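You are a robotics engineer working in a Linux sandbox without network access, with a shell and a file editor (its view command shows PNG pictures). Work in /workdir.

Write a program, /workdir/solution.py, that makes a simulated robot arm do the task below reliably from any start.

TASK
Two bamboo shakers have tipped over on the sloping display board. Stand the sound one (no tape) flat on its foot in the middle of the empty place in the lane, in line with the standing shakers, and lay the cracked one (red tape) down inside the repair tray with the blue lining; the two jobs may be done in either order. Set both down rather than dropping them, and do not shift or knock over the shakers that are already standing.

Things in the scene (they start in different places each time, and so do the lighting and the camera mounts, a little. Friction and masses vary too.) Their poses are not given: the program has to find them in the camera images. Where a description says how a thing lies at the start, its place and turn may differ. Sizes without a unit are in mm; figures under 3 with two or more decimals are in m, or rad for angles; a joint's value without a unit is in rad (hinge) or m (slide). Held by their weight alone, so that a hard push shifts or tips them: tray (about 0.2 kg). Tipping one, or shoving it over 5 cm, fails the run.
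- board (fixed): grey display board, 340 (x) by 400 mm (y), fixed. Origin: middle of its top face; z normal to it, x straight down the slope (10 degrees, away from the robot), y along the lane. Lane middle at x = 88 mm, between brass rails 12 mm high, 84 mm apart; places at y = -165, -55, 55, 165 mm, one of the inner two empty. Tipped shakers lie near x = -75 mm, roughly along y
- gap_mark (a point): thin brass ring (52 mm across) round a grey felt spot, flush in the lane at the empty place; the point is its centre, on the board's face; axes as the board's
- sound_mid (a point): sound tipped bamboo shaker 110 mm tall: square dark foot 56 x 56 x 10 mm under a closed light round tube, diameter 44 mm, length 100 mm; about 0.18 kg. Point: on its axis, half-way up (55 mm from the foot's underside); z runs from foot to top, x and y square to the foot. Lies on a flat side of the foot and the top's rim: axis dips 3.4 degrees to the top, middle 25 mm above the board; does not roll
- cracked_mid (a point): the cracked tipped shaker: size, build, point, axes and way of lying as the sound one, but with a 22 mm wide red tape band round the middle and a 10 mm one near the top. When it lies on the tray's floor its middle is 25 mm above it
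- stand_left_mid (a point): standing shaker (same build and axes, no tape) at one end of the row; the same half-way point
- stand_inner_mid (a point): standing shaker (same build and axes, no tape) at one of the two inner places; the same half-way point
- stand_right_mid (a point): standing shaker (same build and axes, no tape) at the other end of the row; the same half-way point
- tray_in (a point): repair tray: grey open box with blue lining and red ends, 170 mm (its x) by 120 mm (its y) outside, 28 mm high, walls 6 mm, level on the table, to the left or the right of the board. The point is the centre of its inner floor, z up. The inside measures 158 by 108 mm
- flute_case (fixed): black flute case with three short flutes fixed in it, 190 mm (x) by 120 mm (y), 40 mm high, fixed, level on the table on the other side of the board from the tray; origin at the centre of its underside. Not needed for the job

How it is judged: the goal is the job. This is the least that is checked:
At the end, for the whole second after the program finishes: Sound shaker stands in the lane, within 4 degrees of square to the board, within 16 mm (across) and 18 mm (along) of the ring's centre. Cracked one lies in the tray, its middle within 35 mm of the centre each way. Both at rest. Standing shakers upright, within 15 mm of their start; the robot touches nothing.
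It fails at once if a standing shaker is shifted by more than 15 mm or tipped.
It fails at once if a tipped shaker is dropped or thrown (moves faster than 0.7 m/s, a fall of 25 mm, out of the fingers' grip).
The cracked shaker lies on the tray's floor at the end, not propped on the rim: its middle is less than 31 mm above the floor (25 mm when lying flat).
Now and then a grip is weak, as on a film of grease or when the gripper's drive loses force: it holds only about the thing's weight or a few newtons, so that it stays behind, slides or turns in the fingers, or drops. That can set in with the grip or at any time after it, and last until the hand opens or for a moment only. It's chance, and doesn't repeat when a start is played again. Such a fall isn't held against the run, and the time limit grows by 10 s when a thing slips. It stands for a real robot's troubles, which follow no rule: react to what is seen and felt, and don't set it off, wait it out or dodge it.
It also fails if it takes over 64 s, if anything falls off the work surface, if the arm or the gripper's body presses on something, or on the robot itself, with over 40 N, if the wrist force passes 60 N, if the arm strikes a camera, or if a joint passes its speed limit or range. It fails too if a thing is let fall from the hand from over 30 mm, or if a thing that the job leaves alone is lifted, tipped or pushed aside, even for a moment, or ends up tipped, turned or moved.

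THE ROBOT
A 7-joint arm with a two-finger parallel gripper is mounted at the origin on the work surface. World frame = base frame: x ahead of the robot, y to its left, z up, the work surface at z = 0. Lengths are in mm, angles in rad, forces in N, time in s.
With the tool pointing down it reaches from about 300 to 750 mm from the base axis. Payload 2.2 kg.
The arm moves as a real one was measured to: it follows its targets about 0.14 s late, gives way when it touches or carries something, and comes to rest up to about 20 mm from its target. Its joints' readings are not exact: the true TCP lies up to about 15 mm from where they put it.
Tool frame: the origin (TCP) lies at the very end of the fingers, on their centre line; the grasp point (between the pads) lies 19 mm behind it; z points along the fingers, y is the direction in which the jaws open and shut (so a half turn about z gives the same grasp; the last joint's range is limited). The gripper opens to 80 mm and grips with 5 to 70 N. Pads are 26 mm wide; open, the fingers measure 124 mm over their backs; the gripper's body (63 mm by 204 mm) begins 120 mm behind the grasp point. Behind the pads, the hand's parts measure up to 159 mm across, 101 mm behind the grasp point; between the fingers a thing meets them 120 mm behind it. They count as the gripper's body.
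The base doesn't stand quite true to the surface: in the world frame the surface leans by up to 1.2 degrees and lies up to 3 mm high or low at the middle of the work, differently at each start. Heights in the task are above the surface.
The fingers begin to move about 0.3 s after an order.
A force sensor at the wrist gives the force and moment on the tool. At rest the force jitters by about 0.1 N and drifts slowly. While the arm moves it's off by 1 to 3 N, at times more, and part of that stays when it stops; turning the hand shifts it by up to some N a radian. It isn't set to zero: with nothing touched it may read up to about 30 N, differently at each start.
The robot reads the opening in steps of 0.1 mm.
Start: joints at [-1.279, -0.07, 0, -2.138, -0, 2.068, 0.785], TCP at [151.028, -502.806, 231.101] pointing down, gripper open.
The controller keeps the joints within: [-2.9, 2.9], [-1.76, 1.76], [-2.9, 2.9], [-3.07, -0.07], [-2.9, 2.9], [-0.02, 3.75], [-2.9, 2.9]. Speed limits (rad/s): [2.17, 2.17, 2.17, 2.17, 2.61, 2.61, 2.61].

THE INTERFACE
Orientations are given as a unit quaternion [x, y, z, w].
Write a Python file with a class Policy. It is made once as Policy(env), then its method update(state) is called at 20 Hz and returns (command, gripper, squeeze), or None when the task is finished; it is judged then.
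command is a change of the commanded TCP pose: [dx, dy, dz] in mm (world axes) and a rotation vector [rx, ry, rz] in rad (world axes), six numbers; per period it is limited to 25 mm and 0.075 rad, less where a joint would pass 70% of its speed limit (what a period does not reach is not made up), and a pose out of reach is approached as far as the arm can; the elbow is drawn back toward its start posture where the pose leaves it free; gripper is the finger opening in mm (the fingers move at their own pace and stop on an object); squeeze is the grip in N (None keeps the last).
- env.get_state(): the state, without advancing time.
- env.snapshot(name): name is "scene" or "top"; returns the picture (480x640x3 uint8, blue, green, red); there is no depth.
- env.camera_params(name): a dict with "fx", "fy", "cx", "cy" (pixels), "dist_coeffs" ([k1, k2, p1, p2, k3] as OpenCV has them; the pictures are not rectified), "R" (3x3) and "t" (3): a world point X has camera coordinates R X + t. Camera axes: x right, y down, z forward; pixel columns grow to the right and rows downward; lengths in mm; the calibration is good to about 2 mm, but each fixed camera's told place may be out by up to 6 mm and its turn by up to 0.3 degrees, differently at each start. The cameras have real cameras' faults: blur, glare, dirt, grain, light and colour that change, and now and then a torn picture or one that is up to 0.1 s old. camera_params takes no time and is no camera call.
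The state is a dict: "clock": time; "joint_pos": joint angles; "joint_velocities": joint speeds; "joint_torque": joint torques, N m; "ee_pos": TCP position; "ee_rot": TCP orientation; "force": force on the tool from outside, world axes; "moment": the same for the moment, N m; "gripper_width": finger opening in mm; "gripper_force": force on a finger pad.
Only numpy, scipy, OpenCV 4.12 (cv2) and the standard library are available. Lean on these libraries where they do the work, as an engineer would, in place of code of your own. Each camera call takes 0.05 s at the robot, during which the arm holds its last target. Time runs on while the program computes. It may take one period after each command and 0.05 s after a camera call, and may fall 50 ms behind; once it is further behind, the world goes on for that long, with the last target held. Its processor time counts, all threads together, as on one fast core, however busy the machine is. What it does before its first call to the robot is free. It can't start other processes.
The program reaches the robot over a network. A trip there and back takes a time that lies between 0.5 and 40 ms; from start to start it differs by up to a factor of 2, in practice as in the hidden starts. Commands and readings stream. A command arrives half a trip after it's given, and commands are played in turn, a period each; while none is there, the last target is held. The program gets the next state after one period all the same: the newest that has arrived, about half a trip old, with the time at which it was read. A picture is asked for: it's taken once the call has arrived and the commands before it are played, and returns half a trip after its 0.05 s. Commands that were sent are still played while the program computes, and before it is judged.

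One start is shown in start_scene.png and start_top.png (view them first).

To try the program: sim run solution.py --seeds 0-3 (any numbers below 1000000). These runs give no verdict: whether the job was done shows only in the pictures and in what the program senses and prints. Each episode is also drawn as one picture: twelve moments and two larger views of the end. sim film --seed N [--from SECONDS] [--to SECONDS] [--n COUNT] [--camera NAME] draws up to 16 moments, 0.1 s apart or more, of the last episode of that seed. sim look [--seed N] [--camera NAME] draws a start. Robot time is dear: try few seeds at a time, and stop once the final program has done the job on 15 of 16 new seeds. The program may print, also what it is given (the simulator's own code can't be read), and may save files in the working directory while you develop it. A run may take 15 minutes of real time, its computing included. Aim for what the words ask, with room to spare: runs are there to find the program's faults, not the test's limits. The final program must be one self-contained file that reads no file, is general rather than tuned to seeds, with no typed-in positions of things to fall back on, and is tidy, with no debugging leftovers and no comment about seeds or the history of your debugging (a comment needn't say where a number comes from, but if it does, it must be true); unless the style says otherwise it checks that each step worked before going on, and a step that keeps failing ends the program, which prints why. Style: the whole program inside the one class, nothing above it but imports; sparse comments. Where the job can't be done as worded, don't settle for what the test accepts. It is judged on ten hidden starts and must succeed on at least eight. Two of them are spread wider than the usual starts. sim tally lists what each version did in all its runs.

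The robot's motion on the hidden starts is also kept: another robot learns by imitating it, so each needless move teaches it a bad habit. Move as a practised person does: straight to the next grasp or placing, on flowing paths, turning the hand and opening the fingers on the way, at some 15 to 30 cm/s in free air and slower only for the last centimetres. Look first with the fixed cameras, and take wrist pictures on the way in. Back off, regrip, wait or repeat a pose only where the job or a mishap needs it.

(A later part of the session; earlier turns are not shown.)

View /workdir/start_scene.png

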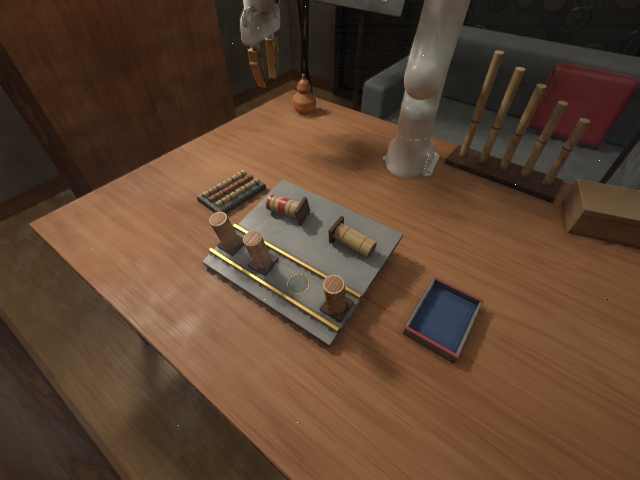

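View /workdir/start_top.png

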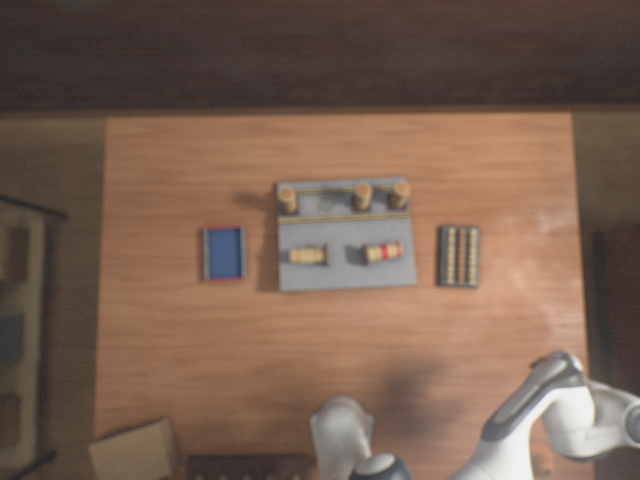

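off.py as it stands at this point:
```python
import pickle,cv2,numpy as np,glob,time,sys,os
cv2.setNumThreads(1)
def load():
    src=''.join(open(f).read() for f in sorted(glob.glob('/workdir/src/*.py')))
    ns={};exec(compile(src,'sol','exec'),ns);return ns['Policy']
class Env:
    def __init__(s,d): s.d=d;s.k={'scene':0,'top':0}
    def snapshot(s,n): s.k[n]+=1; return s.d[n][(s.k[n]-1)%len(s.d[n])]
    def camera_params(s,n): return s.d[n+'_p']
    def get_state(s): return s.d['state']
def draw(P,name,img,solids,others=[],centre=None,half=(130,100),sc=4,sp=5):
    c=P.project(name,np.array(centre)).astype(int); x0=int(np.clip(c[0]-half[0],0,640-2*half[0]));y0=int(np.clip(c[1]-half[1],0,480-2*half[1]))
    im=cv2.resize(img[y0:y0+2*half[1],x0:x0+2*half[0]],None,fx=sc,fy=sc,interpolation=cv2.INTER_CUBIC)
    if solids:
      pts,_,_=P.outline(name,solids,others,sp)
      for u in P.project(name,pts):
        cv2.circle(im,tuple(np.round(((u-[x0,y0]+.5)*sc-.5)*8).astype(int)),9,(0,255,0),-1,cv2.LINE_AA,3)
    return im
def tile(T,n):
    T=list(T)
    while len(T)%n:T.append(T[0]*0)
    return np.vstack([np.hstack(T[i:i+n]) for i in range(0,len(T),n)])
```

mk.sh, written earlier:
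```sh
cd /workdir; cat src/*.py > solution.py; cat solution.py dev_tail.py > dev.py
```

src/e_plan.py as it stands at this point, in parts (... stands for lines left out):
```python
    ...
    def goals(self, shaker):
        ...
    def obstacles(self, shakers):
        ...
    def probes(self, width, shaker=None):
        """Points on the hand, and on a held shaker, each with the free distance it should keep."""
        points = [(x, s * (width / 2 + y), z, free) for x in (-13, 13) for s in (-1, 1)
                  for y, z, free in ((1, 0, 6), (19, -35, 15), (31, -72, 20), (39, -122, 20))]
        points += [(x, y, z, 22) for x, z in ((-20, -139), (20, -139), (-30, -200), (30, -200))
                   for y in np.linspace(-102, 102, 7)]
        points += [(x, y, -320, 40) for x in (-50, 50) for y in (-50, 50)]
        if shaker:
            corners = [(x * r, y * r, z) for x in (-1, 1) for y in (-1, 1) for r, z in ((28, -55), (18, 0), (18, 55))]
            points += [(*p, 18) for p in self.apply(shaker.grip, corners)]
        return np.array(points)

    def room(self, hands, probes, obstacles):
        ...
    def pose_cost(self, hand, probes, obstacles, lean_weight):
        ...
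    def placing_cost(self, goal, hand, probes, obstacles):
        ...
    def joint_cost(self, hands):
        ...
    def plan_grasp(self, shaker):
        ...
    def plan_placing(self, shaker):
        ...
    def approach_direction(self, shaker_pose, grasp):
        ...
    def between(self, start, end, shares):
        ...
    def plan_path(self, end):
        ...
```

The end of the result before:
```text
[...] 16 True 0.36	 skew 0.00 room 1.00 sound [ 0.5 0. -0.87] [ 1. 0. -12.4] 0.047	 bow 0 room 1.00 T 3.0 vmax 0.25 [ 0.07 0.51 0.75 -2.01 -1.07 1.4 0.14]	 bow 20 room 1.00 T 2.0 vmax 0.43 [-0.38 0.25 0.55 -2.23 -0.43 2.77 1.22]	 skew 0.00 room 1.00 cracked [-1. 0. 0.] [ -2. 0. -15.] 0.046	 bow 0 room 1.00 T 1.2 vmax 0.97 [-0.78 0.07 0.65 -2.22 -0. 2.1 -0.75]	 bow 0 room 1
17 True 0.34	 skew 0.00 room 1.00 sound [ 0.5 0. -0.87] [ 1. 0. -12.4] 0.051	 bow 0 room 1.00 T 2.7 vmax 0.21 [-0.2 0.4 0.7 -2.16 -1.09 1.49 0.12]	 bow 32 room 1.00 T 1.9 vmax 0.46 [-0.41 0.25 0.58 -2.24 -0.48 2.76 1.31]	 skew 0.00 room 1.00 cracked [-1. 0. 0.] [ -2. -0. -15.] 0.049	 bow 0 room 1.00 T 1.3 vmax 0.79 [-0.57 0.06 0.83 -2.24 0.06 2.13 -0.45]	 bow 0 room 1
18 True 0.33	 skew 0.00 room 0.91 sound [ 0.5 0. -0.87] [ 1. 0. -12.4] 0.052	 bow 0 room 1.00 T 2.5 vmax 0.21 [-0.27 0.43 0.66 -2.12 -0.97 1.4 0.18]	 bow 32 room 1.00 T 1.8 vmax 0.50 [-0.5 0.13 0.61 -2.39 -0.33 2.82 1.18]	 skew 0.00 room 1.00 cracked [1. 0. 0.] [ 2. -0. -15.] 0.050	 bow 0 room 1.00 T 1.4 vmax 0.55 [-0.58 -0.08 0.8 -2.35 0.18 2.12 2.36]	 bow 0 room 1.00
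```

```bash
cd /workdir; sed -i 's/points += \[(x, y, -320, 40) for x in (-50, 50) for y in (-50, 50)\]/points += [(x, y, z, 30) for x, y in ((-46, 0), (46, 0), (0, -46), (0, 46)) for z in (-225, -275, -325, -385)]/' src/e_plan.py; sh mk.sh; sim run dev.py --seeds 0-1
```

```text
seed 0: ran (21.58 s, 0.88 s of it while the program computed)
  peaks (forces smoothed over 0.04 s; joint_speed as a share of its limit): {'wrist_N': 8.83, 'joint_speed': 0.41}
  printed:
    0.00 grasp sound axis [ 0.5   0.   -0.87] at [  1.   0. -12.] skew 0.00 t 0.05
    4.14 hand [-5.2  6.   0.3] step [-5.2  6.   0.3] {'scene': 0.31, 'top': 0.37} err [-6.2  8.9 -1. ]
    6.17 gripped 41.7 30.0 [ -2.    0.  -13.5]
    8.97 hand [-3.   8.   0.7] step [ 0.8  0.5 -0.6] {'scene': 0.42, 'top': 0.23} err [-4.7 -1.9 -4. ]
    8.97 inhand [-2.8  0.7 -1.8] [-0.2 -0.5  0.6] score 0.23 t 0.33
    10.49 down [-1.1  0.9  2.5] h 2.3 [ 0.5 -0.2 -0.5] touch True
    11.39 grasp cracked axis [1. 0. 0.] at [  2.   0. -15.] skew 0.00 t 0.05
    13.54 hand [-2.5  6.7  0.6] step [-1.5 -0.  -0.2] {'scene': 0.47, 'top': 0.41} err [ 4.6  0.1 -5.6]
    13.54 refit sound [ 1.6  2.  57.4] [-0. -0.  1.] yaw 1 0.49
    15.53 gripped 41.4 30.0 [  3.3   0.  -15.5]
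    18.48 down [-2.4 -5.3 -1.3] h -1.2 [0.1 0.3 0.5] touch True
    20.02 refit sound [ 1.8  1.6 57.3] [-0. -0.  1.] yaw 0 0.47
    20.02 refit cracked [-0.1 -2.2 21.8] [ 1.    0.02 -0.05] yaw -6 0.66
    Done: the sound shaker stands in the lane and the cracked one lies in the tray.
    saved 0
seed 1: ran (21.87 s, 0.88 s of it while the program computed)
  peaks (forces smoothed over 0.04 s; joint_speed as a share of its limit): {'wrist_N': 6.52, 'joint_speed': 0.65}
  printed:
    0.00 grasp sound axis [ 0.5   0.   -0.87] at [  1.   0. -12.] skew 0.00 t 0.06
    4.29 hand [-3.8 10.1 -4.1] step [-3.8 10.1 -4.1] {'scene': 0.33, 'top': 0.55} err [-5.2  8.7 -4.2]
    6.33 gripped 41.7 30.0 [ -1.1   0.  -14.3]
    9.07 hand [-3.2 12.7 -4.5] step [-0.9  1.1 -1.8] {'scene': 0.4, 'top': 0.41} err [ 0.6 -3.  -7.3]
    9.07 inhand [-2.8 -0.1 -2. ] [ 0.1 -1.1 -0.4] score 0.18 t 0.32
    10.59 down [-3.3  1.4  4.7] h 4.0 [ 0.7 -0.3 -0.7] touch True
    11.49 grasp cracked axis [-1.  0.  0.] at [ -2.   0. -15.] skew 0.00 t 0.05
    13.24 hand [-1.4 11.7 -5.7] step [-1.3  1.7 -1.4] {'scene': 0.39, 'top': 0.13} err [ 1.6 -2.3 -3.9]
    13.24 refit sound [-0.2  2.6 57.8] [ 0.01 -0.01  1.  ] yaw 0 0.50
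    15.22 gripped 41.4 30.0 [ -1.    0.  -19.2]
    18.77 down [ 5.2 -0.6 -2.3] h -2.3 [-0.6 -0.4  1. ] touch True
    20.32 refit sound [-0.3  2.3 57.1] [ 0.01 -0.    1.  ] yaw 0 0.48
    20.32 refit cracked [ 2.7 -3.1 21.9] [ 1.    0.   -0.03] yaw 35 0.53
    Done: the sound shaker stands in the lane and the cracked one lies in the tray.
    saved 1
seed 0 drawn, picture: /workdir/pics/film_24_0.png
seed 1 drawn, picture: /workdir/pics/film_24_1.png
2 run
```

View /workdir/pics/film_24_1.png

```bash
cd /workdir; cat > rp.py <<'E'
from off import *
np.set_printoptions(precision=2,suppress=True,linewidth=220)
def rec(n): return pickle.load(open('/workdir/data/r%03d.pkl'%n,'rb'))
def setup(Pol,r):
    first={n:[s[1] for s in r['shots'][:4] if s[0]==n] for n in('scene','top')}
    P=Pol(Env({**first,'scene_p':r['scene_p'],'top_p':r['top_p'],'state':r['log'][0][0]}));P.state=r['log'][0][0];P.rest_joints=P.state['joint_pos'];P.start_motion();P.survey();return P
def at(P,r,e,frames=1):
    sh=r['shots'][e['nshots']-2*frames:e['nshots']];im={n:[s[1] for s in sh if s[0]==n] for n in P.cameras}
    P.env=Env({**im,'state':e['state']});v=P.look_both(frames);P.posed={s[0]:s[2]['joint_pos'] for s in sh}
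    P.state=e['state'];P.offsets=e['offsets'].copy();P.doubt=e['doubt'];P.sound.pose,P.cracked.pose=e['poses'];P.sound.grip,P.cracked.grip=e['grips']
    return v,{n:im[n][0] for n in im}
def trace(r,a=0,b=99,k=1):
    Pol=load();P=Pol.__new__(Pol);L=r['log']
    for i in range(1,len(L),k):
        st,ref,ex,H,c=L[i]
        if a<=st['clock']<=b: print('%.2f'%st['clock'],H[:3,3].round(1),'v %3.0f'%(np.linalg.norm((H-L[i-1][3])[:3,3])/max(.01,st['clock']-L[i-1][0]['clock'])),'err',(H-ex)[:3,3].round(1),'%.1f'%np.degrees(np.linalg.norm(P.turn_between(H,ex))),'F',(st['force']-L[0][0]['force']).round(1),'w %.1f %.1f'%(st['gripper_width'],st['gripper_force']),c and c[1])
E
cat > v1.py <<'E'
from rp import *
Pol=load();T=[]
for n in map(int,sys.argv[1:]):
    r=rec(n);P=setup(Pol,r)
    for e in r['events']:
        if e['kind']=='hand':
            v,im=at(P,r,e);hm=P.hand_model(P.state['gripper_width'])
            for c in P.cameras:
                H=P.hand(joints=P.posed[c]);so=P.moved(hm,H)
                if e['held']: s=getattr(P,e['held']);so+=P.moved(s.solids,H@s.grip)
                T.append(draw(P,c,im[c],so,P.fixtures()+P.arm_solids(),centre=P.apply(H,[0,0,-90]),half=(80,80),sc=3))
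cv2.imwrite('z.png',tile(T,4))
E
python3 v1.py 0 1; python3 -c "
from rp import *
trace(rec(1),0,99,2)"
```

View /workdir/z.png

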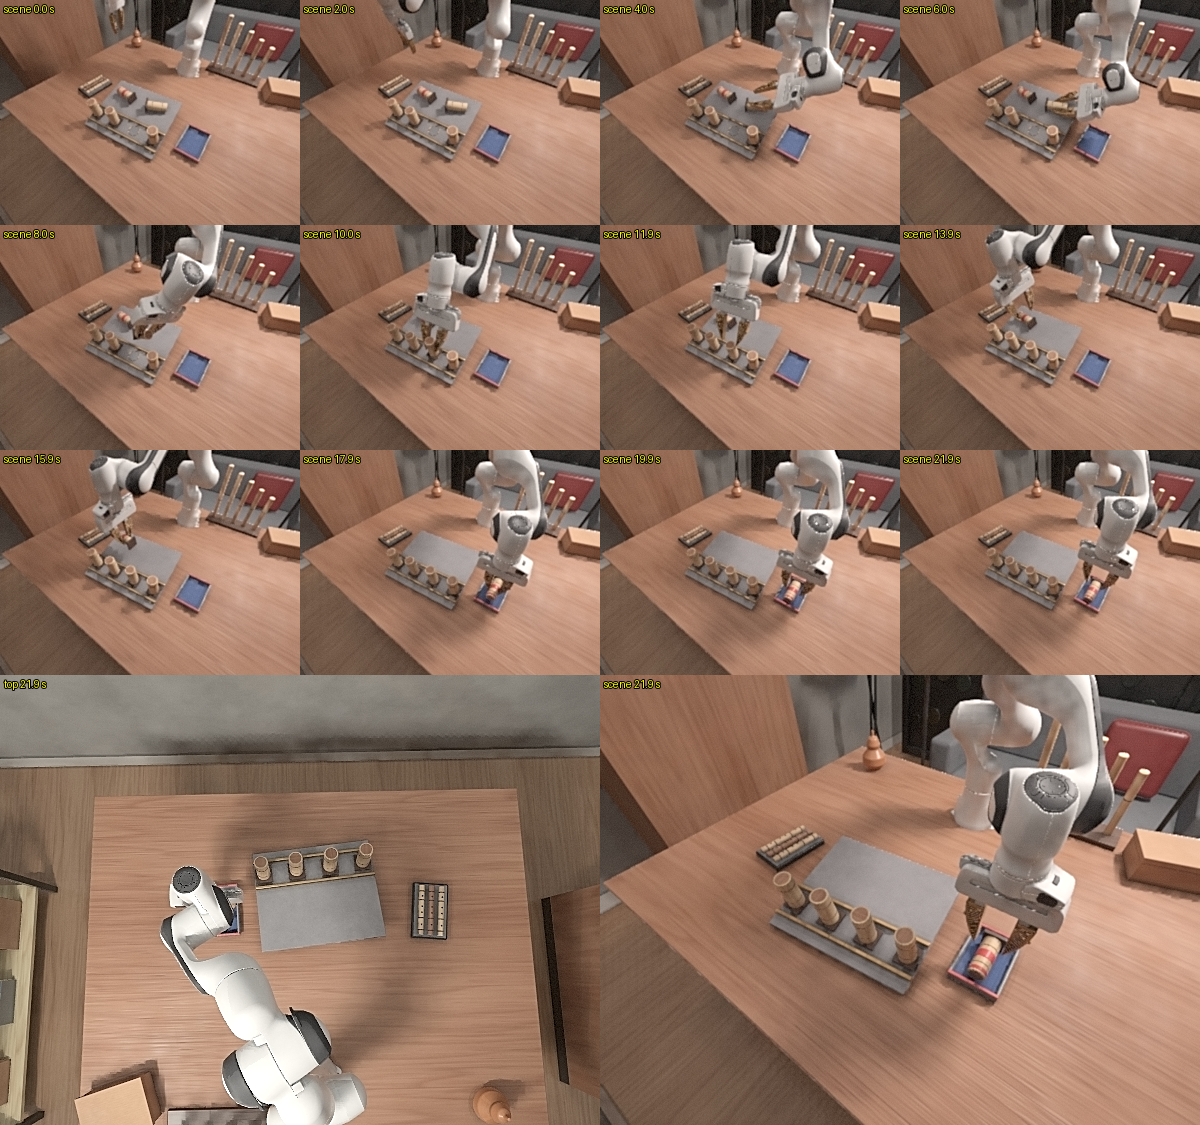

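```text
0.84 [ 151.  -502.7  230.5] v   0 err [-0.2 -0.1  0. ] 0.1 F [ 0.2 -0.   0.2] w 80.5 0.0 80.0
0.94 [ 151.  -502.7  230.5] v   1 err [-0.6 -0.2  0.1] 0.2 F [-0.1  0.2  0. ] w 80.5 0.0 80.0
1.04 [ 152.  -502.4  230.5] v  17 err [-4.1 -1.5  0.6] 1.3 F [-1.2 -0.6  0.8] w 80.5 0.0 80.0
1.14 [ 158.  -499.8  229.6] v  86 err [-10.5  -3.5   1.4] 3.6 F [-2.5 -0.5 -0.8] w 80.4 0.0 80.0
1.24 [ 170.2 -492.4  226.9] v 166 err [-17.9  -3.8   1.2] 5.6 F [-1.9 -0.3 -0.2] w 80.1 0.0 80.0
1.34 [ 190.  -481.6  223.7] v 246 err [-20.4  -2.5   1. ] 6.3 F [0.9 0.5 1. ] w 80.0 0.0 80.0
1.44 [ 215.4 -469.7  220.7] v 291 err [-17.1  -1.3   0.9] 6.1 F [ 4.4  2.3 -1.9] w 80.0 0.0 80.0
1.54 [ 241.9 -457.6  217.5] v 292 err [-12.   -0.9   0.8] 5.4 F [ 2.1  2.  -0.2] w 80.0 0.0 80.0
1.64 [ 266.6 -445.9  214. ] v 268 err [-8.4 -1.9  0.3] 4.7 F [ 1.5  5.  -2.2] w 80.0 0.0 80.0
1.74 [ 288.2 -434.5  210.2] v 242 err [-7.  -4.1 -0.5] 4.1 F [ 1.9  3.5 -2.7] w 80.0 0.0 80.0
1.84 [ 307.5 -422.7  206.6] v 226 err [-7.4 -7.  -1.2] 3.8 F [3.8 4.1 1.3] w 80.0 0.0 80.0
1.94 [ 325.7 -409.8  203.3] v 225 err [-8.2 -9.5 -1.5] 3.6 F [ 6.   6.  -3.1] w 80.0 0.0 80.0
2.04 [ 343.4 -395.1  200.5] v 234 err [ -8.7 -11.2  -1.2] 3.5 F [ 2.9  5.3 -1.9] w 80.0 0.0 80.0
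2.14 [ 360.9 -378.5  198.2] v 245 err [ -8.5 -11.8  -0.6] 3.4 F [ 3.9  8.4 -3.2] w 80.0 0.0 80.0
2.24 [ 377.9 -360.5  196. ] v 251 err [ -8.  -11.7   0.2] 3.3 F [ 6.1  7.8 -4. ] w 80.0 0.0 80.0
2.34 [ 394.1 -341.3  193.7] v 251 err [ -7.5 -11.3   0.9] 3.3 F [ 3.2  8.4 -2.4] w 80.0 0.0 80.0
2.44 [ 409.4 -321.7  191.2] v 249 err [ -7.  -11.    1.4] 3.3 F [ 2.   7.  -3.3] w 80.0 0.0 80.0
2.54 [ 423.9 -301.9  188.8] v 246 err [ -6.3 -11.3   2. ] 3.3 F [ 2.2  9.6 -3.6] w 80.0 0.0 80.0
2.64 [ 437.9 -281.9  186.2] v 245 err [ -5.1 -11.9   2.4] 3.3 F [ 3.2  9.9 -3.1] w 80.0 0.0 80.0
2.74 [ 451.5 -261.4  183.6] v 247 err [ -3.4 -12.7   2.7] 3.4 F [ 0.9  9.  -1.3] w 80.0 0.0 80.0
2.84 [ 464.2 -240.2  180.5] v 249 err [ -1.6 -13.3   2.7] 3.5 F [ 2.1  9.8 -4.3] w 80.0 0.0 80.0
2.94 [ 475.1 -218.1  176.7] v 250 err [ -0.5 -13.3   1.9] 3.6 F [-0.5  9.8 -3.6] w 80.0 0.0 80.0
3.04 [ 484.1 -195.   172.7] v 250 err [ -0.3 -13.    0.9] 3.6 F [-0.6  9.6 -5.9] w 80.0 0.0 80.0
3.14 [ 491.6 -171.5  169. ] v 249 err [ -0.5 -12.4   0.2] 3.5 F [-1.2 11.2 -4.7] w 80.0 0.0 80.0
3.24 [ 497.7 -147.7  165.9] v 246 err [ -1. -12.   0.] 3.5 F [-1.8 12.8 -7.4] w 80.0 0.0 80.0
3.34 [ 502.5 -124.1  163.4] v 241 err [ -1.6 -12.    0.5] 3.4 F [-4.  11.5 -6.8] w 80.0 0.0 80.0
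3.44 [ 506.3 -100.6  161.3] v 239 err [ -2.2 -12.4   1.5] 3.4 F [-2.7 11.1 -3.4] w 80.0 0.0 80.0
3.54 [509.1 -77.4 159.4] v 235 err [ -2.6 -13.1   2.6] 3.4 F [-6.6 11.3 -7.4] w 80.0 0.0 80.0
3.64 [511.  -54.2 157.6] v 233 err [ -2.8 -14.    3.8] 3.4 F [-3.7 11.2 -8.7] w 80.0 0.0 80.0
3.74 [512.5 -30.7 155.4] v 239 err [ -2.4 -14.7   4.5] 3.5 F [-4.3 11.4 -6.1] w 80.0 0.0 80.0
3.84 [513.6  -6.6 152. ] v 246 err [ -1.1 -14.6   4.2] 3.4 F [-6.9 11.7 -7. ] w 80.0 0.0 80.0
3.94 [513.7  17.4 148. ] v 243 err [ -0.  -12.7   2.8] 3.0 F [ -9.3   9.9 -10.3] w 80.0 0.0 80.0
4.04 [511.9  39.2 143.8] v 214 err [-0.8 -6.4  0.6] 1.6 F [-8.6 12.  -6.7] w 80.0 0.0 80.0
4.14 [508.7  55.3 140.5] v 149 err [-3.4  2.8 -1.8] 0.5 F [-8.7 11.4 -6. ] w 80.0 0.0 80.0
4.24 [506.8  62.3 138.4] v  53 err [-5.2  8.4 -3.7] 1.9 F [-9.5 10.3 -7. ] w 80.0 0.0 80.0
4.53 [507.3  63.4 131.9] v  45 err [-1.1 -0.6 -6. ] 2.0 F [-7.2  9.2 -6.2] w 80.0 0.0 80.0
4.62 [508.1  61.5 131.8] v  18 err [-0.3 -2.4 -6. ] 1.9 F [-8.   9.2 -6.4] w 80.0 0.0 80.0
4.72 [509.3  60.1 132.7] v  22 err [ 0.7 -2.4 -4.1] 1.8 F [-8.3  9.2 -6.1] w 80.0 0.0 80.0
4.83 [510.6  58.6 134. ] v  23 err [ 1.8 -0.8  0.6] 1.9 F [-8.3  9.8 -6.4] w 80.0 0.0 80.0
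4.92 [511.8  56.6 134. ] v  25 err [3.4 0.8 8. ] 2.1 F [-8.7  9.5 -6.3] w 80.0 0.0 80.0
5.03 [513.   54.7 132.5] v  30 err [ 6.   0.9 17.1] 2.0 F [-8.4  8.9 -5.5] w 80.0 0.0 80.0
5.12 [512.3  53.3 126.4] v  77 err [ 7.2  0.1 21.7] 1.6 F [-7.7  8.8 -5. ] w 80.0 0.0 80.0
5.22 [509.3  52.4 115.3] v 127 err [ 5.8 -0.6 19.2] 1.1 F [-8.  10.3 -5.8] w 80.0 0.0 80.0
5.33 [505.3  52.1 102. ] v 142 err [ 2.9 -0.8 12.3] 0.7 F [-9.6  9.  -5.8] w 80.0 0.0 80.0
5.42 [501.1  51.6  89.4] v 126 err [-0.5 -1.2  3.9] 0.5 F [-8.5  9.1 -8. ] w 80.0 0.0 0.0
5.53 [498.   50.9  80.4] v  83 err [-3.2 -1.9 -3.2] 0.4 F [-8.   9.4 -6.6] w 80.0 0.0 0.0
5.62 [497.1  50.4  76.4] v  27 err [-4.1 -2.3 -6.8] 0.5 F [-8.9  9.9 -6.8] w 80.0 0.3 0.0
5.72 [498.5  50.5  77.1] v  23 err [-2.7 -2.2 -6.1] 0.6 F [-8.8  9.5 -6.7] w 80.0 0.0 0.0
5.83 [501.   51.2  78.5] v  30 err [-0.2 -1.5 -4.7] 0.7 F [-8.5  9.3 -6.4] w 77.3 0.0 0.0
5.92 [502.7  51.9  79.5] v  18 err [ 1.6 -0.9 -3.7] 0.7 F [-8.6  9.8 -7. ] w 68.4 0.0 0.0
6.03 [503.4  52.4  80.1] v   8 err [ 2.2 -0.3 -3.1] 0.7 F [-8.4  9.5 -6.7] w 58.4 0.0 0.0
6.12 [503.3  52.7  80.2] v   3 err [ 2.2 -0.  -3. ] 0.8 F [-8.1  9.7 -6.6] w 48.5 0.0 0.0
6.22 [503.1  53.   80.2] v   2 err [ 1.9  0.2 -3. ] 0.9 F [-7.9  9.6 -6.6] w 41.7 30.0 0.0
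6.33 [503.1  53.   80.2] v   0 err [ 1.9  0.2 -3. ] 0.9 F [-7.9  9.4 -6.6] w 41.7 30.0 0.0
6.42 [503.2  53.   80.2] v   2 err [ 2.   0.2 -3.1] 0.8 F [-7.5  9.6 -6.6] w 41.7 30.0 0.0
6.53 [503.   53.1  80.3] v   3 err [ 1.6  0.3 -4.4] 0.6 F [-7.8  9.1 -7.5] w 41.7 30.0 0.0
6.62 [502.6  53.4  81.2] v  13 err [ 0.1  0.5 -9.5] 0.4 F [-8.2  9.9 -9. ] w 41.7 30.0 0.0
6.72 [503.   53.9  85.2] v  54 err [ -1.8   0.8 -17.4] 0.3 F [-9.1  8.5 -8.6] w 41.7 30.0 0.0
6.83 [506.   55.3  94.6] v 115 err [ -2.2   1.9 -22.6] 0.5 F [ -9.2   9.8 -10.5] w 41.7 30.0 0.0
6.92 [510.5  56.6 109.2] v 165 err [ -2.8   3.1 -19.4] 1.7 F [-10.6  10.5  -8.9] w 41.7 30.0 0.0
7.03 [515.5  57.1 125.3] v 167 err [-5.1  3.6 -9.2] 3.5 F [-9.1 10.  -7.7] w 41.7 30.0 0.0
7.12 [521.   57.1 138.7] v 136 err [-8.1  3.6  1.7] 5.1 F [-8.9 12.5 -6.3] w 41.7 30.0 0.0
7.22 [527.4  55.9 148. ] v 108 err [-10.6   2.7   9.7] 6.3 F [-8.  10.1 -8.6] w 41.7 30.0 0.0
7.33 [534.5  53.7 153.5] v  89 err [-12.4   0.7  14. ] 6.4 F [-7.5 10.1 -6.7] w 41.7 30.0 0.0
7.42 [542.7  51.8 155.5] v  89 err [-12.9  -0.9  15.1] 5.9 F [-6.2 11.4 -6.6] w 41.7 30.0 0.0
7.53 [552.4  50.4 154.1] v 102 err [-11.9  -2.   13.2] 5.2 F [-6.2 10.9 -6.9] w 41.7 30.0 0.0
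7.62 [562.8  49.5 150.4] v 113 err [-10.2  -2.6   9.3] 4.5 F [-6.  11.6 -6.4] w 41.7 30.0 0.0
7.72 [573.4  49.3 145.6] v 117 err [-8.1 -2.3  4.9] 4.0 F [-3.4 11.2 -5.3] w 41.7 30.0 0.0
7.83 [583.9  49.7 141.1] v 113 err [-6.2 -1.4  1. ] 3.8 F [-4.3 13.7 -3.5] w 41.7 30.0 0.0
7.92 [594.   50.5 137.4] v 106 err [-4.5 -0.2 -1.4] 3.6 F [-2.9 10.9 -3.9] w 41.7 30.0 0.0
8.03 [603.6  51.1 135. ] v  98 err [-3.1  1.  -2.1] 3.5 F [-2.6 13.8 -4. ] w 41.7 30.0 0.0
8.12 [612.9  51.3 133.3] v  95 err [-2.   1.7 -1.7] 3.5 F [-0.6 11.4 -3.8] w 41.7 30.0 0.0
8.22 [622.8  50.9 131.9] v 102 err [-0.3  2.  -0.4] 3.4 F [-1.8 11.4 -4. ] w 41.7 30.0 0.0
8.32 [633.5  50.5 131.1] v 108 err [2.4 2.2 1.8] 3.4 F [-1.7 11.4 -2.7] w 41.7 30.0 0.0
8.43 [643.6  49.8 128.6] v 103 err [4.5 2.2 2.7] 3.4 F [ 0.3 10.2 -1.5] w 41.7 30.0 0.0
8.53 [652.3  48.5 124. ] v  99 err [5.3 1.7 1.8] 3.4 F [-0.6  9.6 -2.2] w 41.7 30.0 0.0
8.62 [659.8  46.6 118.1] v  96 err [4.8 0.6 0. ] 3.4 F [ 0.8 10.1 -1.8] w 41.7 30.0 0.0
8.72 [666.4  44.4 112.2] v  90 err [ 3.6 -0.9 -1.7] 3.4 F [ 0.5  8.  -1.5] w 41.7 30.0 0.0
8.82 [672.1  42.9 106.8] v  76 err [ 2.2 -1.6 -3.1] 3.0 F [ 0.9  6.3 -1. ] w 41.7 30.0 0.0
8.93 [676.3  41.8 102.4] v  56 err [ 1.4 -2.1 -4.6] 1.8 F [-1.   7.2 -1.5] w 41.7 30.0 0.0
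9.03 [678.   40.8  99.2] v  33 err [ 0.9 -2.9 -6.6] 0.4 F [-0.1  5.9 -1.1] w 41.7 30.0 0.0
9.69 [676.7  45.7 102.1] v  11 err [-0.   1.  -1.6] 2.4 F [ 0.5  6.8 -0.1] w 41.7 30.0 0.0
9.79 [676.6  45.8 102. ] v   1 err [-0.2  1.  -1.5] 2.4 F [0.3 6.4 0.1] w 41.7 30.0 0.0
9.89 [676.5  46.3 102. ] v   8 err [-0.2  1.7 -0.1] 2.3 F [ 0.4  6.4 -0. ] w 41.7 30.0 0.0
9.99 [676.2  47.2 101.7] v  10 err [-0.6  2.8  3.5] 2.1 F [ 0.   6.7 -0.3] w 41.7 30.0 0.0
10.09 [675.2  47.6 100.3] v  20 err [-1.7  3.6  8.1] 1.9 F [0.9 6.8 0.2] w 41.7 30.0 0.0
10.19 [673.6  47.3  97.5] v  37 err [-3.3  3.7 11.4] 1.8 F [0.3 7.4 0.9] w 41.7 30.0 0.0
10.29 [671.7  46.6  92.9] v  54 err [-5.   3.2 11.4] 1.7 F [1.2 5.9 0.4] w 41.7 30.0 0.0
10.39 [670.5  45.6  87.1] v  62 err [-5.9  2.4  8.4] 1.5 F [-0.   6.6 -0.1] w 41.7 30.0 0.0
10.49 [670.3  44.9  81.2] v  58 err [-5.6  1.7  4.8] 1.3 F [ 0.8  6.3 -0.4] w 41.7 30.0 0.0
10.59 [672.1  44.5  77.9] v  34 err [-3.3  1.4  4.8] 1.0 F [0.6 6.8 4.1] w 41.7 30.0 64.0
10.69 [673.3  44.5  77.8] v   7 err [-2.   1.3  4.8] 0.9 F [0.  6.6 3.2] w 41.7 30.0 64.0
10.79 [673.4  44.5  77.8] v   1 err [-2.2  1.3  3.6] 0.8 F [-0.   7.1  2.8] w 41.7 30.0 64.0
10.89 [673.4  44.6  77.8] v   1 err [-2.2  1.5  3.6] 0.7 F [-0.   7.3  2.7] w 41.7 30.0 64.0
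10.99 [673.4  44.6  77.8] v   1 err [-2.2  1.5  3.5] 0.7 F [0.4 6.7 1.7] w 44.5 0.0 64.0
11.09 [673.3  44.3  77.5] v   4 err [-2.3  1.2  3.3] 0.7 F [-0.1  6.5  1.7] w 53.3 0.0 64.0
11.19 [673.2  43.9  77.1] v   6 err [-2.3  0.7  2.8] 0.6 F [-0.1  7.   1.8] w 61.9 0.0 64.0
11.29 [673.1  43.4  76.8] v   7 err [-2.   0.2  1.2] 0.5 F [0.2 6.8 1.6] w 63.7 0.0 64.0
11.39 [673.3  42.9  76.9] v   6 err [ 0.2 -0.  -4.1] 0.6 F [0.3 6.7 1.2] w 64.0 0.0 64.0
11.49 [674.5  42.7  78.3] v  26 err [  5.4   0.2 -13.6] 0.8 F [0.1 6.6 0.6] w 64.0 0.0 80.0
11.59 [675.6  42.8  83.9] v  68 err [ 11.6   0.9 -22.4] 1.1 F [-1.   7.   0.3] w 64.0 0.0 80.0
11.69 [674.4  42.9  95.9] v 138 err [ 16.2   2.9 -24.3] 1.0 F [-0.6  7.2 -0.5] w 64.0 0.0 80.0
11.79 [670.9  41.2 113.4] v 191 err [ 19.4   7.2 -16.5] 1.9 F [1.3 8.4 1.5] w 64.0 0.0 80.0
11.89 [663.1  33.6 130.9] v 213 err [19.7 11.1 -3.2] 3.9 F [-0.4 10.   4.3] w 66.8 0.0 80.0
11.99 [650.4  18.3 142.7] v 239 err [16.  10.5  7.9] 5.3 F [1.6 6.5 2.4] w 75.6 0.0 80.0
12.09 [634.9  -1.7 147.2] v 262 err [10.2  5.6 12.6] 5.8 F [ 1.6  8.5 -0.2] w 79.5 0.0 80.0
12.19 [618.9 -22.3 145.5] v 261 err [ 4.1 -0.3 11.2] 5.6 F [-1.7  8.9  3.6] w 80.0 0.0 80.0
12.29 [602.4 -39.8 139.8] v 238 err [-2.1 -3.6  5.8] 5.2 F [-0.   7.6  0.8] w 80.0 0.0 80.0
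12.39 [587.2 -52.2 136.1] v 185 err [-6.8 -2.3  2.4] 4.7 F [-0.2  7.6  0.4] w 80.0 0.0 80.0
12.49 [575.3 -59.9 136.1] v 127 err [-7.7  3.3  2.6] 4.4 F [-2.8  9.   1.8] w 80.0 0.0 80.0
12.59 [566.8 -65.6 137.6] v  99 err [-4.9 10.3  4.4] 4.4 F [-0.9 11.   1. ] w 80.0 0.0 80.0
12.69 [559.4 -74.2 138.4] v 122 err [-0.9 13.9  5.4] 4.3 F [-2.9 10.   2.5] w 80.0 0.0 80.0
12.79 [551.6 -86.  137.5] v 148 err [ 3.  13.8  4.7] 4.0 F [-2.9  9.   1.8] w 80.0 0.0 80.0
12.89 [543.3 -99.2 135.1] v 158 err [ 5.6 11.   2.6] 3.4 F [-1.8  9.8  0.9] w 80.0 0.0 80.0
12.99 [ 535.6 -111.1  132.2] v 138 err [ 5.7  6.2 -0.2] 2.0 F [-2.2  8.5  0.9] w 80.0 0.0 80.0
13.09 [ 530.4 -119.2  129.7] v  86 err [ 3.9  1.2 -2.6] 0.4 F [-3.6 11.2  0.1] w 80.0 0.0 80.0
13.19 [ 527.8 -122.7  128.5] v  32 err [ 2.1 -1.8 -3.8] 1.4 F [-3.9 10.   0.3] w 80.0 0.0 80.0
13.47 [ 526.5 -120.1  127.4] v   6 err [ 2.1 -0.9 -3.4] 2.1 F [-3.9 10.1  0.7] w 80.0 0.0 80.0
13.57 [ 526.6 -120.   127.4] v   1 err [ 2.2 -0.7 -3.1] 2.1 F [-3.8 10.2  0.6] w 80.0 0.0 80.0
13.68 [ 526.5 -120.1  127.4] v   1 err [ 2.5 -0.7 -0.6] 2.1 F [-3.7 10.1  0.6] w 80.0 0.0 80.0
13.78 [ 526.2 -120.7  127.3] v   8 err [ 3.3 -0.8  6. ] 2.1 F [-3.1 10.2  0.8] w 80.0 0.0 80.0
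13.88 [ 524.2 -121.4  124.7] v  43 err [ 2.9 -0.8 14.1] 2.0 F [-2.9  9.8  1.5] w 80.0 0.0 80.0
13.97 [ 521.8 -122.4  117. ] v  95 err [ 2.4 -1.2 17.6] 1.8 F [-3.3 10.3  1.8] w 80.0 0.0 80.0
14.07 [ 519.  -123.3  104.7] v 134 err [ 1.1 -1.6 14.7] 1.4 F [-3.2  9.9  0.8] w 80.0 0.0 80.0
14.18 [ 516.  -123.6   91.1] v 138 err [-0.6 -1.6  8.4] 1.0 F [-2.7 10.2  2.1] w 80.0 0.0 80.0
14.28 [ 513.7 -123.5   79.2] v 113 err [-1.9 -1.4  1.9] 0.8 F [-3.9  9.8  0.7] w 80.0 0.0 80.0
14.38 [ 512.4 -123.3   71.2] v  71 err [-2.7 -1.2 -3.2] 0.7 F [-4.2 10.1  0.5] w 80.0 0.0 0.0
14.47 [ 512.2 -123.3   67.7] v  24 err [-2.7 -1.2 -5.7] 0.6 F [-4.  10.7 -0.5] w 80.0 0.0 0.0
14.57 [ 512.9 -123.4   67.5] v   9 err [-2.  -1.3 -5.8] 0.5 F [-3.7 10.5  0.1] w 80.0 0.0 0.0
14.68 [ 513.4 -123.5   67.5] v   5 err [-1.5 -1.4 -5.7] 0.4 F [-3.3 10.2  0.2] w 79.9 0.0 0.0
14.78 [ 513.6 -123.6   67.6] v   2 err [-1.3 -1.5 -5.7] 0.4 F [-3.4 10.2  0.1] w 73.0 0.0 0.0
14.88 [ 513.7 -123.6   67.6] v   1 err [-1.2 -1.5 -5.7] 0.4 F [-3.4 10.1  0.4] w 63.5 0.0 0.0
14.97 [ 513.8 -123.4   67.7] v   4 err [-1.1 -1.2 -5.6] 0.3 F [-3.5 10.1  0.5] w 53.5 0.0 0.0
15.07 [ 514.3 -123.3   68.4] v  11 err [-0.5 -1.2 -4.9] 0.3 F [-3.1 10.1 -0. ] w 43.5 0.8 0.0
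15.18 [ 514.6 -123.2   68.9] v   5 err [-0.3 -1.1 -4.4] 0.3 F [-3.8 10.1 -0.9] w 41.4 30.0 0.0
15.28 [ 514.8 -123.1   69.2] v   4 err [-0.1 -1.  -4.1] 0.3 F [-3.9 10.3 -1.2] w 41.4 30.0 0.0
15.38 [ 515.  -123.2   69.6] v   5 err [ 0.  -1.1 -4.1] 0.3 F [-3.3  9.6 -1.3] w 41.4 30.0 0.0
15.47 [ 515.7 -123.3   70.8] v  18 err [ 0.2 -1.2 -6.1] 0.3 F [-3.8  9.7 -1.2] w 41.4 30.0 0.0
15.57 [ 517.8 -123.5   74.3] v  50 err [  0.6  -1.6 -11.5] 0.5 F [-4.3 10.1 -2.1] w 41.4 30.0 0.0
15.68 [ 519.7 -123.2   82.8] v 101 err [ -0.1  -2.3 -16.7] 0.5 F [-4.6 10.4 -2.5] w 41.4 30.0 0.0
15.78 [ 522.5 -121.6   96.8] v 156 err [ -0.6  -5.6 -15.3] 1.2 F [-3.5  9.6 -3.5] w 41.4 30.0 0.0
15.88 [ 526.9 -115.4  112.5] v 180 err [ -0.1 -12.5  -6.2] 3.7 F [-4.2  7.9 -0.5] w 41.4 30.0 0.0
15.97 [ 531.8 -101.2  124.5] v 200 err [  1.  -19.2   4.9] 6.0 F [-3.7  7.2  0.7] w 41.4 30.0 0.0
16.07 [536.9 -78.2 129.9] v 259 err [  2.6 -20.8  11.9] 7.0 F [-6.1  6.7 -1.9] w 41.4 30.0 0.0
16.18 [539.7 -48.2 129.8] v 314 err [  2.8 -16.2  13.8] 7.0 F [-6.7 11.3  0.5] w 41.4 30.0 0.0
16.27 [539.3 -16.5 126.5] v 317 err [  0.2 -10.2  12.6] 6.3 F [-5.  11.  -0.8] w 41.4 30.0 0.0
16.38 [538.5  13.1 121.6] v 294 err [-2.2 -6.4  9.8] 5.4 F [-6.3  9.7  0.1] w 41.4 30.0 0.0
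16.48 [537.5  39.7 116.5] v 263 err [-4.4 -5.7  7. ] 4.6 F [-8.1  9.2 -2.4] w 41.4 30.0 0.0
16.57 [536.5  63.8 112.3] v 239 err [-6.3 -7.4  5.2] 3.9 F [-7.6  9.3 -1.7] w 41.4 30.0 0.0
16.68 [535.9  86.4 109.4] v 227 err [ -7.4 -10.6   4.8] 3.4 F [-7.9  7.3 -0.4] w 41.4 30.0 0.0
16.77 [535.9 109.1 106.9] v 230 err [ -7.6 -13.7   5. ] 3.1 F [-7.7  6.6 -0.5] w 41.4 30.0 0.0
16.88 [535.2 132.5 103.5] v 239 err [ -8.  -16.2   4.4] 3.0 F [-8.9  6.8 -1.1] w 41.4 30.0 0.0
16.98 [533.4 156.6  99.3] v 247 err [ -9.2 -17.9   3.1] 2.9 F [-9.5  5.1  0.5] w 41.4 30.0 0.0
17.07 [531.9 181.8  95.5] v 256 err [ -9.5 -18.5   2.3] 2.8 F [-9.5  4.6 -2.1] w 41.4 30.0 0.0
17.18 [531.3 207.8  92.4] v 263 err [ -8.3 -18.2   2.2] 2.8 F [-7.7  5.6 -1.7] w 41.4 30.0 0.0
17.27 [531.  234.1  89.5] v 265 err [ -6.  -17.4   2.5] 2.8 F [-9.   2.7 -1.9] w 41.4 30.0 0.0
17.38 [530.3 260.   86.2] v 259 err [ -3.7 -14.9   3.5] 2.5 F [-9.2  2.  -2.5] w 41.4 30.0 0.0
17.48 [529.1 283.2  81.5] v 228 err [-2.4 -8.1  6.5] 1.4 F [-7.5  3.2 -0.7] w 41.4 30.0 0.0
17.57 [527.9 300.4  73.5] v 179 err [-2.3  1.8 10.7] 0.4 F [-8.9  3.8 -0.5] w 41.4 30.0 0.0
17.68 [527.1 309.7  61.4] v 148 err [-2.8  9.7 12.1] 1.6 F [-9.1  3.5 -0.5] w 41.4 30.0 0.0
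17.77 [527.7 310.6  46.5] v 153 err [-2.1 10.6  8.3] 2.0 F [-9.3  2.7 -1. ] w 41.4 30.0 0.0
17.88 [529.4 306.7  32.1] v 147 err [-0.3  6.6  2.1] 1.8 F [-7.5  2.4 -0.8] w 41.4 30.0 0.0
17.98 [531.4 302.   20.8] v 113 err [ 1.8  2.  -3. ] 1.4 F [-8.2  2.2 -1.4] w 41.4 30.0 0.0
18.07 [533.  298.8  13.8] v  66 err [ 3.3 -1.2 -5.6] 1.1 F [-7.4  2.9 -0.9] w 41.4 30.0 0.0
18.18 [533.8 297.8  10.9] v  22 err [ 4.2 -2.2 -5.5] 1.1 F [-8.1  2.  -1.1] w 41.4 30.0 0.0
18.27 [534.1 298.4  10.4] v  11 err [ 4.6 -1.6 -3.8] 1.2 F [-7.8  2.4 -0.9] w 41.4 30.0 0.0
18.38 [534.1 299.5  10. ] v  12 err [ 4.6 -0.5 -2. ] 1.5 F [-8.1  2.2 -0.5] w 41.4 30.0 0.0
18.48 [534.2 299.9   9.6] v   6 err [ 4.7 -0.1 -0.2] 1.7 F [-8.6  2.4 -0.2] w 41.4 30.0 0.0
18.57 [534.6 299.8   9.3] v   5 err [ 5.1 -0.3  1.7] 1.8 F [-8.9  2.6  0.7] w 41.4 30.0 0.0
18.68 [534.6 299.7   8.9] v   3 err [ 5.1 -0.4  3.6] 1.6 F [-8.7  1.8  1.7] w 41.4 30.0 0.0
18.77 [534.7 299.5   8.6] v   3 err [ 5.3 -0.6  6.5] 1.3 F [-9.5  1.9  4.3] w 41.4 30.0 64.0
18.88 [534.8 299.7   8.4] v   4 err [ 5.3 -0.3  6.3] 0.9 F [-9.8  1.2  7.5] w 41.4 30.0 64.0
18.98 [534.9 299.9   8.4] v   2 err [ 5.4 -0.1  5.2] 0.7 F [-9.5  1.4  6.9] w 41.4 30.0 64.0
19.07 [535.  300.    8.4] v   2 err [ 5.5 -0.   5.2] 0.6 F [-9.4  1.   6.8] w 41.4 30.0 64.0
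19.18 [535.  300.    8.2] v   5 err [ 5.6 -0.   5. ] 0.6 F [-8.7  1.9  1.1] w 44.2 0.0 64.0
19.27 [534.5 299.7   7. ] v  15 err [ 5.  -0.3  3.8] 0.6 F [-7.9  2.3  0.4] w 53.0 0.0 64.0
19.38 [533.6 299.5   5.7] v  14 err [ 4.1 -0.5  2.5] 0.6 F [-8.3  2.   0.6] w 61.8 0.1 64.0
19.48 [533.3 299.5   5.2] v   3 err [ 3.7 -0.5  0.6] 0.6 F [-8.4  1.7  2.4] w 63.7 1.1 64.0
19.57 [533.3 299.5   5.2] v   1 err [ 3.3 -0.6 -5.2] 0.7 F [-8.5  1.7  2.1] w 64.0 1.0 64.0
19.68 [533.6 300.6   6.9] v  29 err [  3.    0.5 -15. ] 0.8 F [-9.5  2.   0. ] w 64.0 0.0 64.0
19.77 [534.7 302.3  13.3] v  81 err [  3.1   2.2 -23.9] 1.0 F [-7.4  1.2 -1. ] w 64.0 0.0 64.0
19.88 [535.  302.6  26.5] v 150 err [  2.5   2.5 -25.5] 1.0 F [-8.   2.8 -0.8] w 64.0 0.0 64.0
19.98 [535.7 302.1  45.3] v 196 err [  2.4   1.9 -17.1] 0.8 F [-9.4  2.5  0.5] w 64.0 0.0 64.0
20.07 [536.  301.3  63.9] v 177 err [ 2.5  1.  -3.2] 0.8 F [-9.7  2.8  1.8] w 64.0 0.0 64.0
20.18 [535.5 300.4  76.5] v 107 err [1.9 0.2 8.5] 0.7 F [-8.8  3.1  2.6] w 64.0 0.0 64.0
20.27 [534.7 300.1  81.2] v  28 err [ 1.1 -0.1 13.1] 0.6 F [-8.5  3.   1.5] w 64.0 0.0 64.0
```

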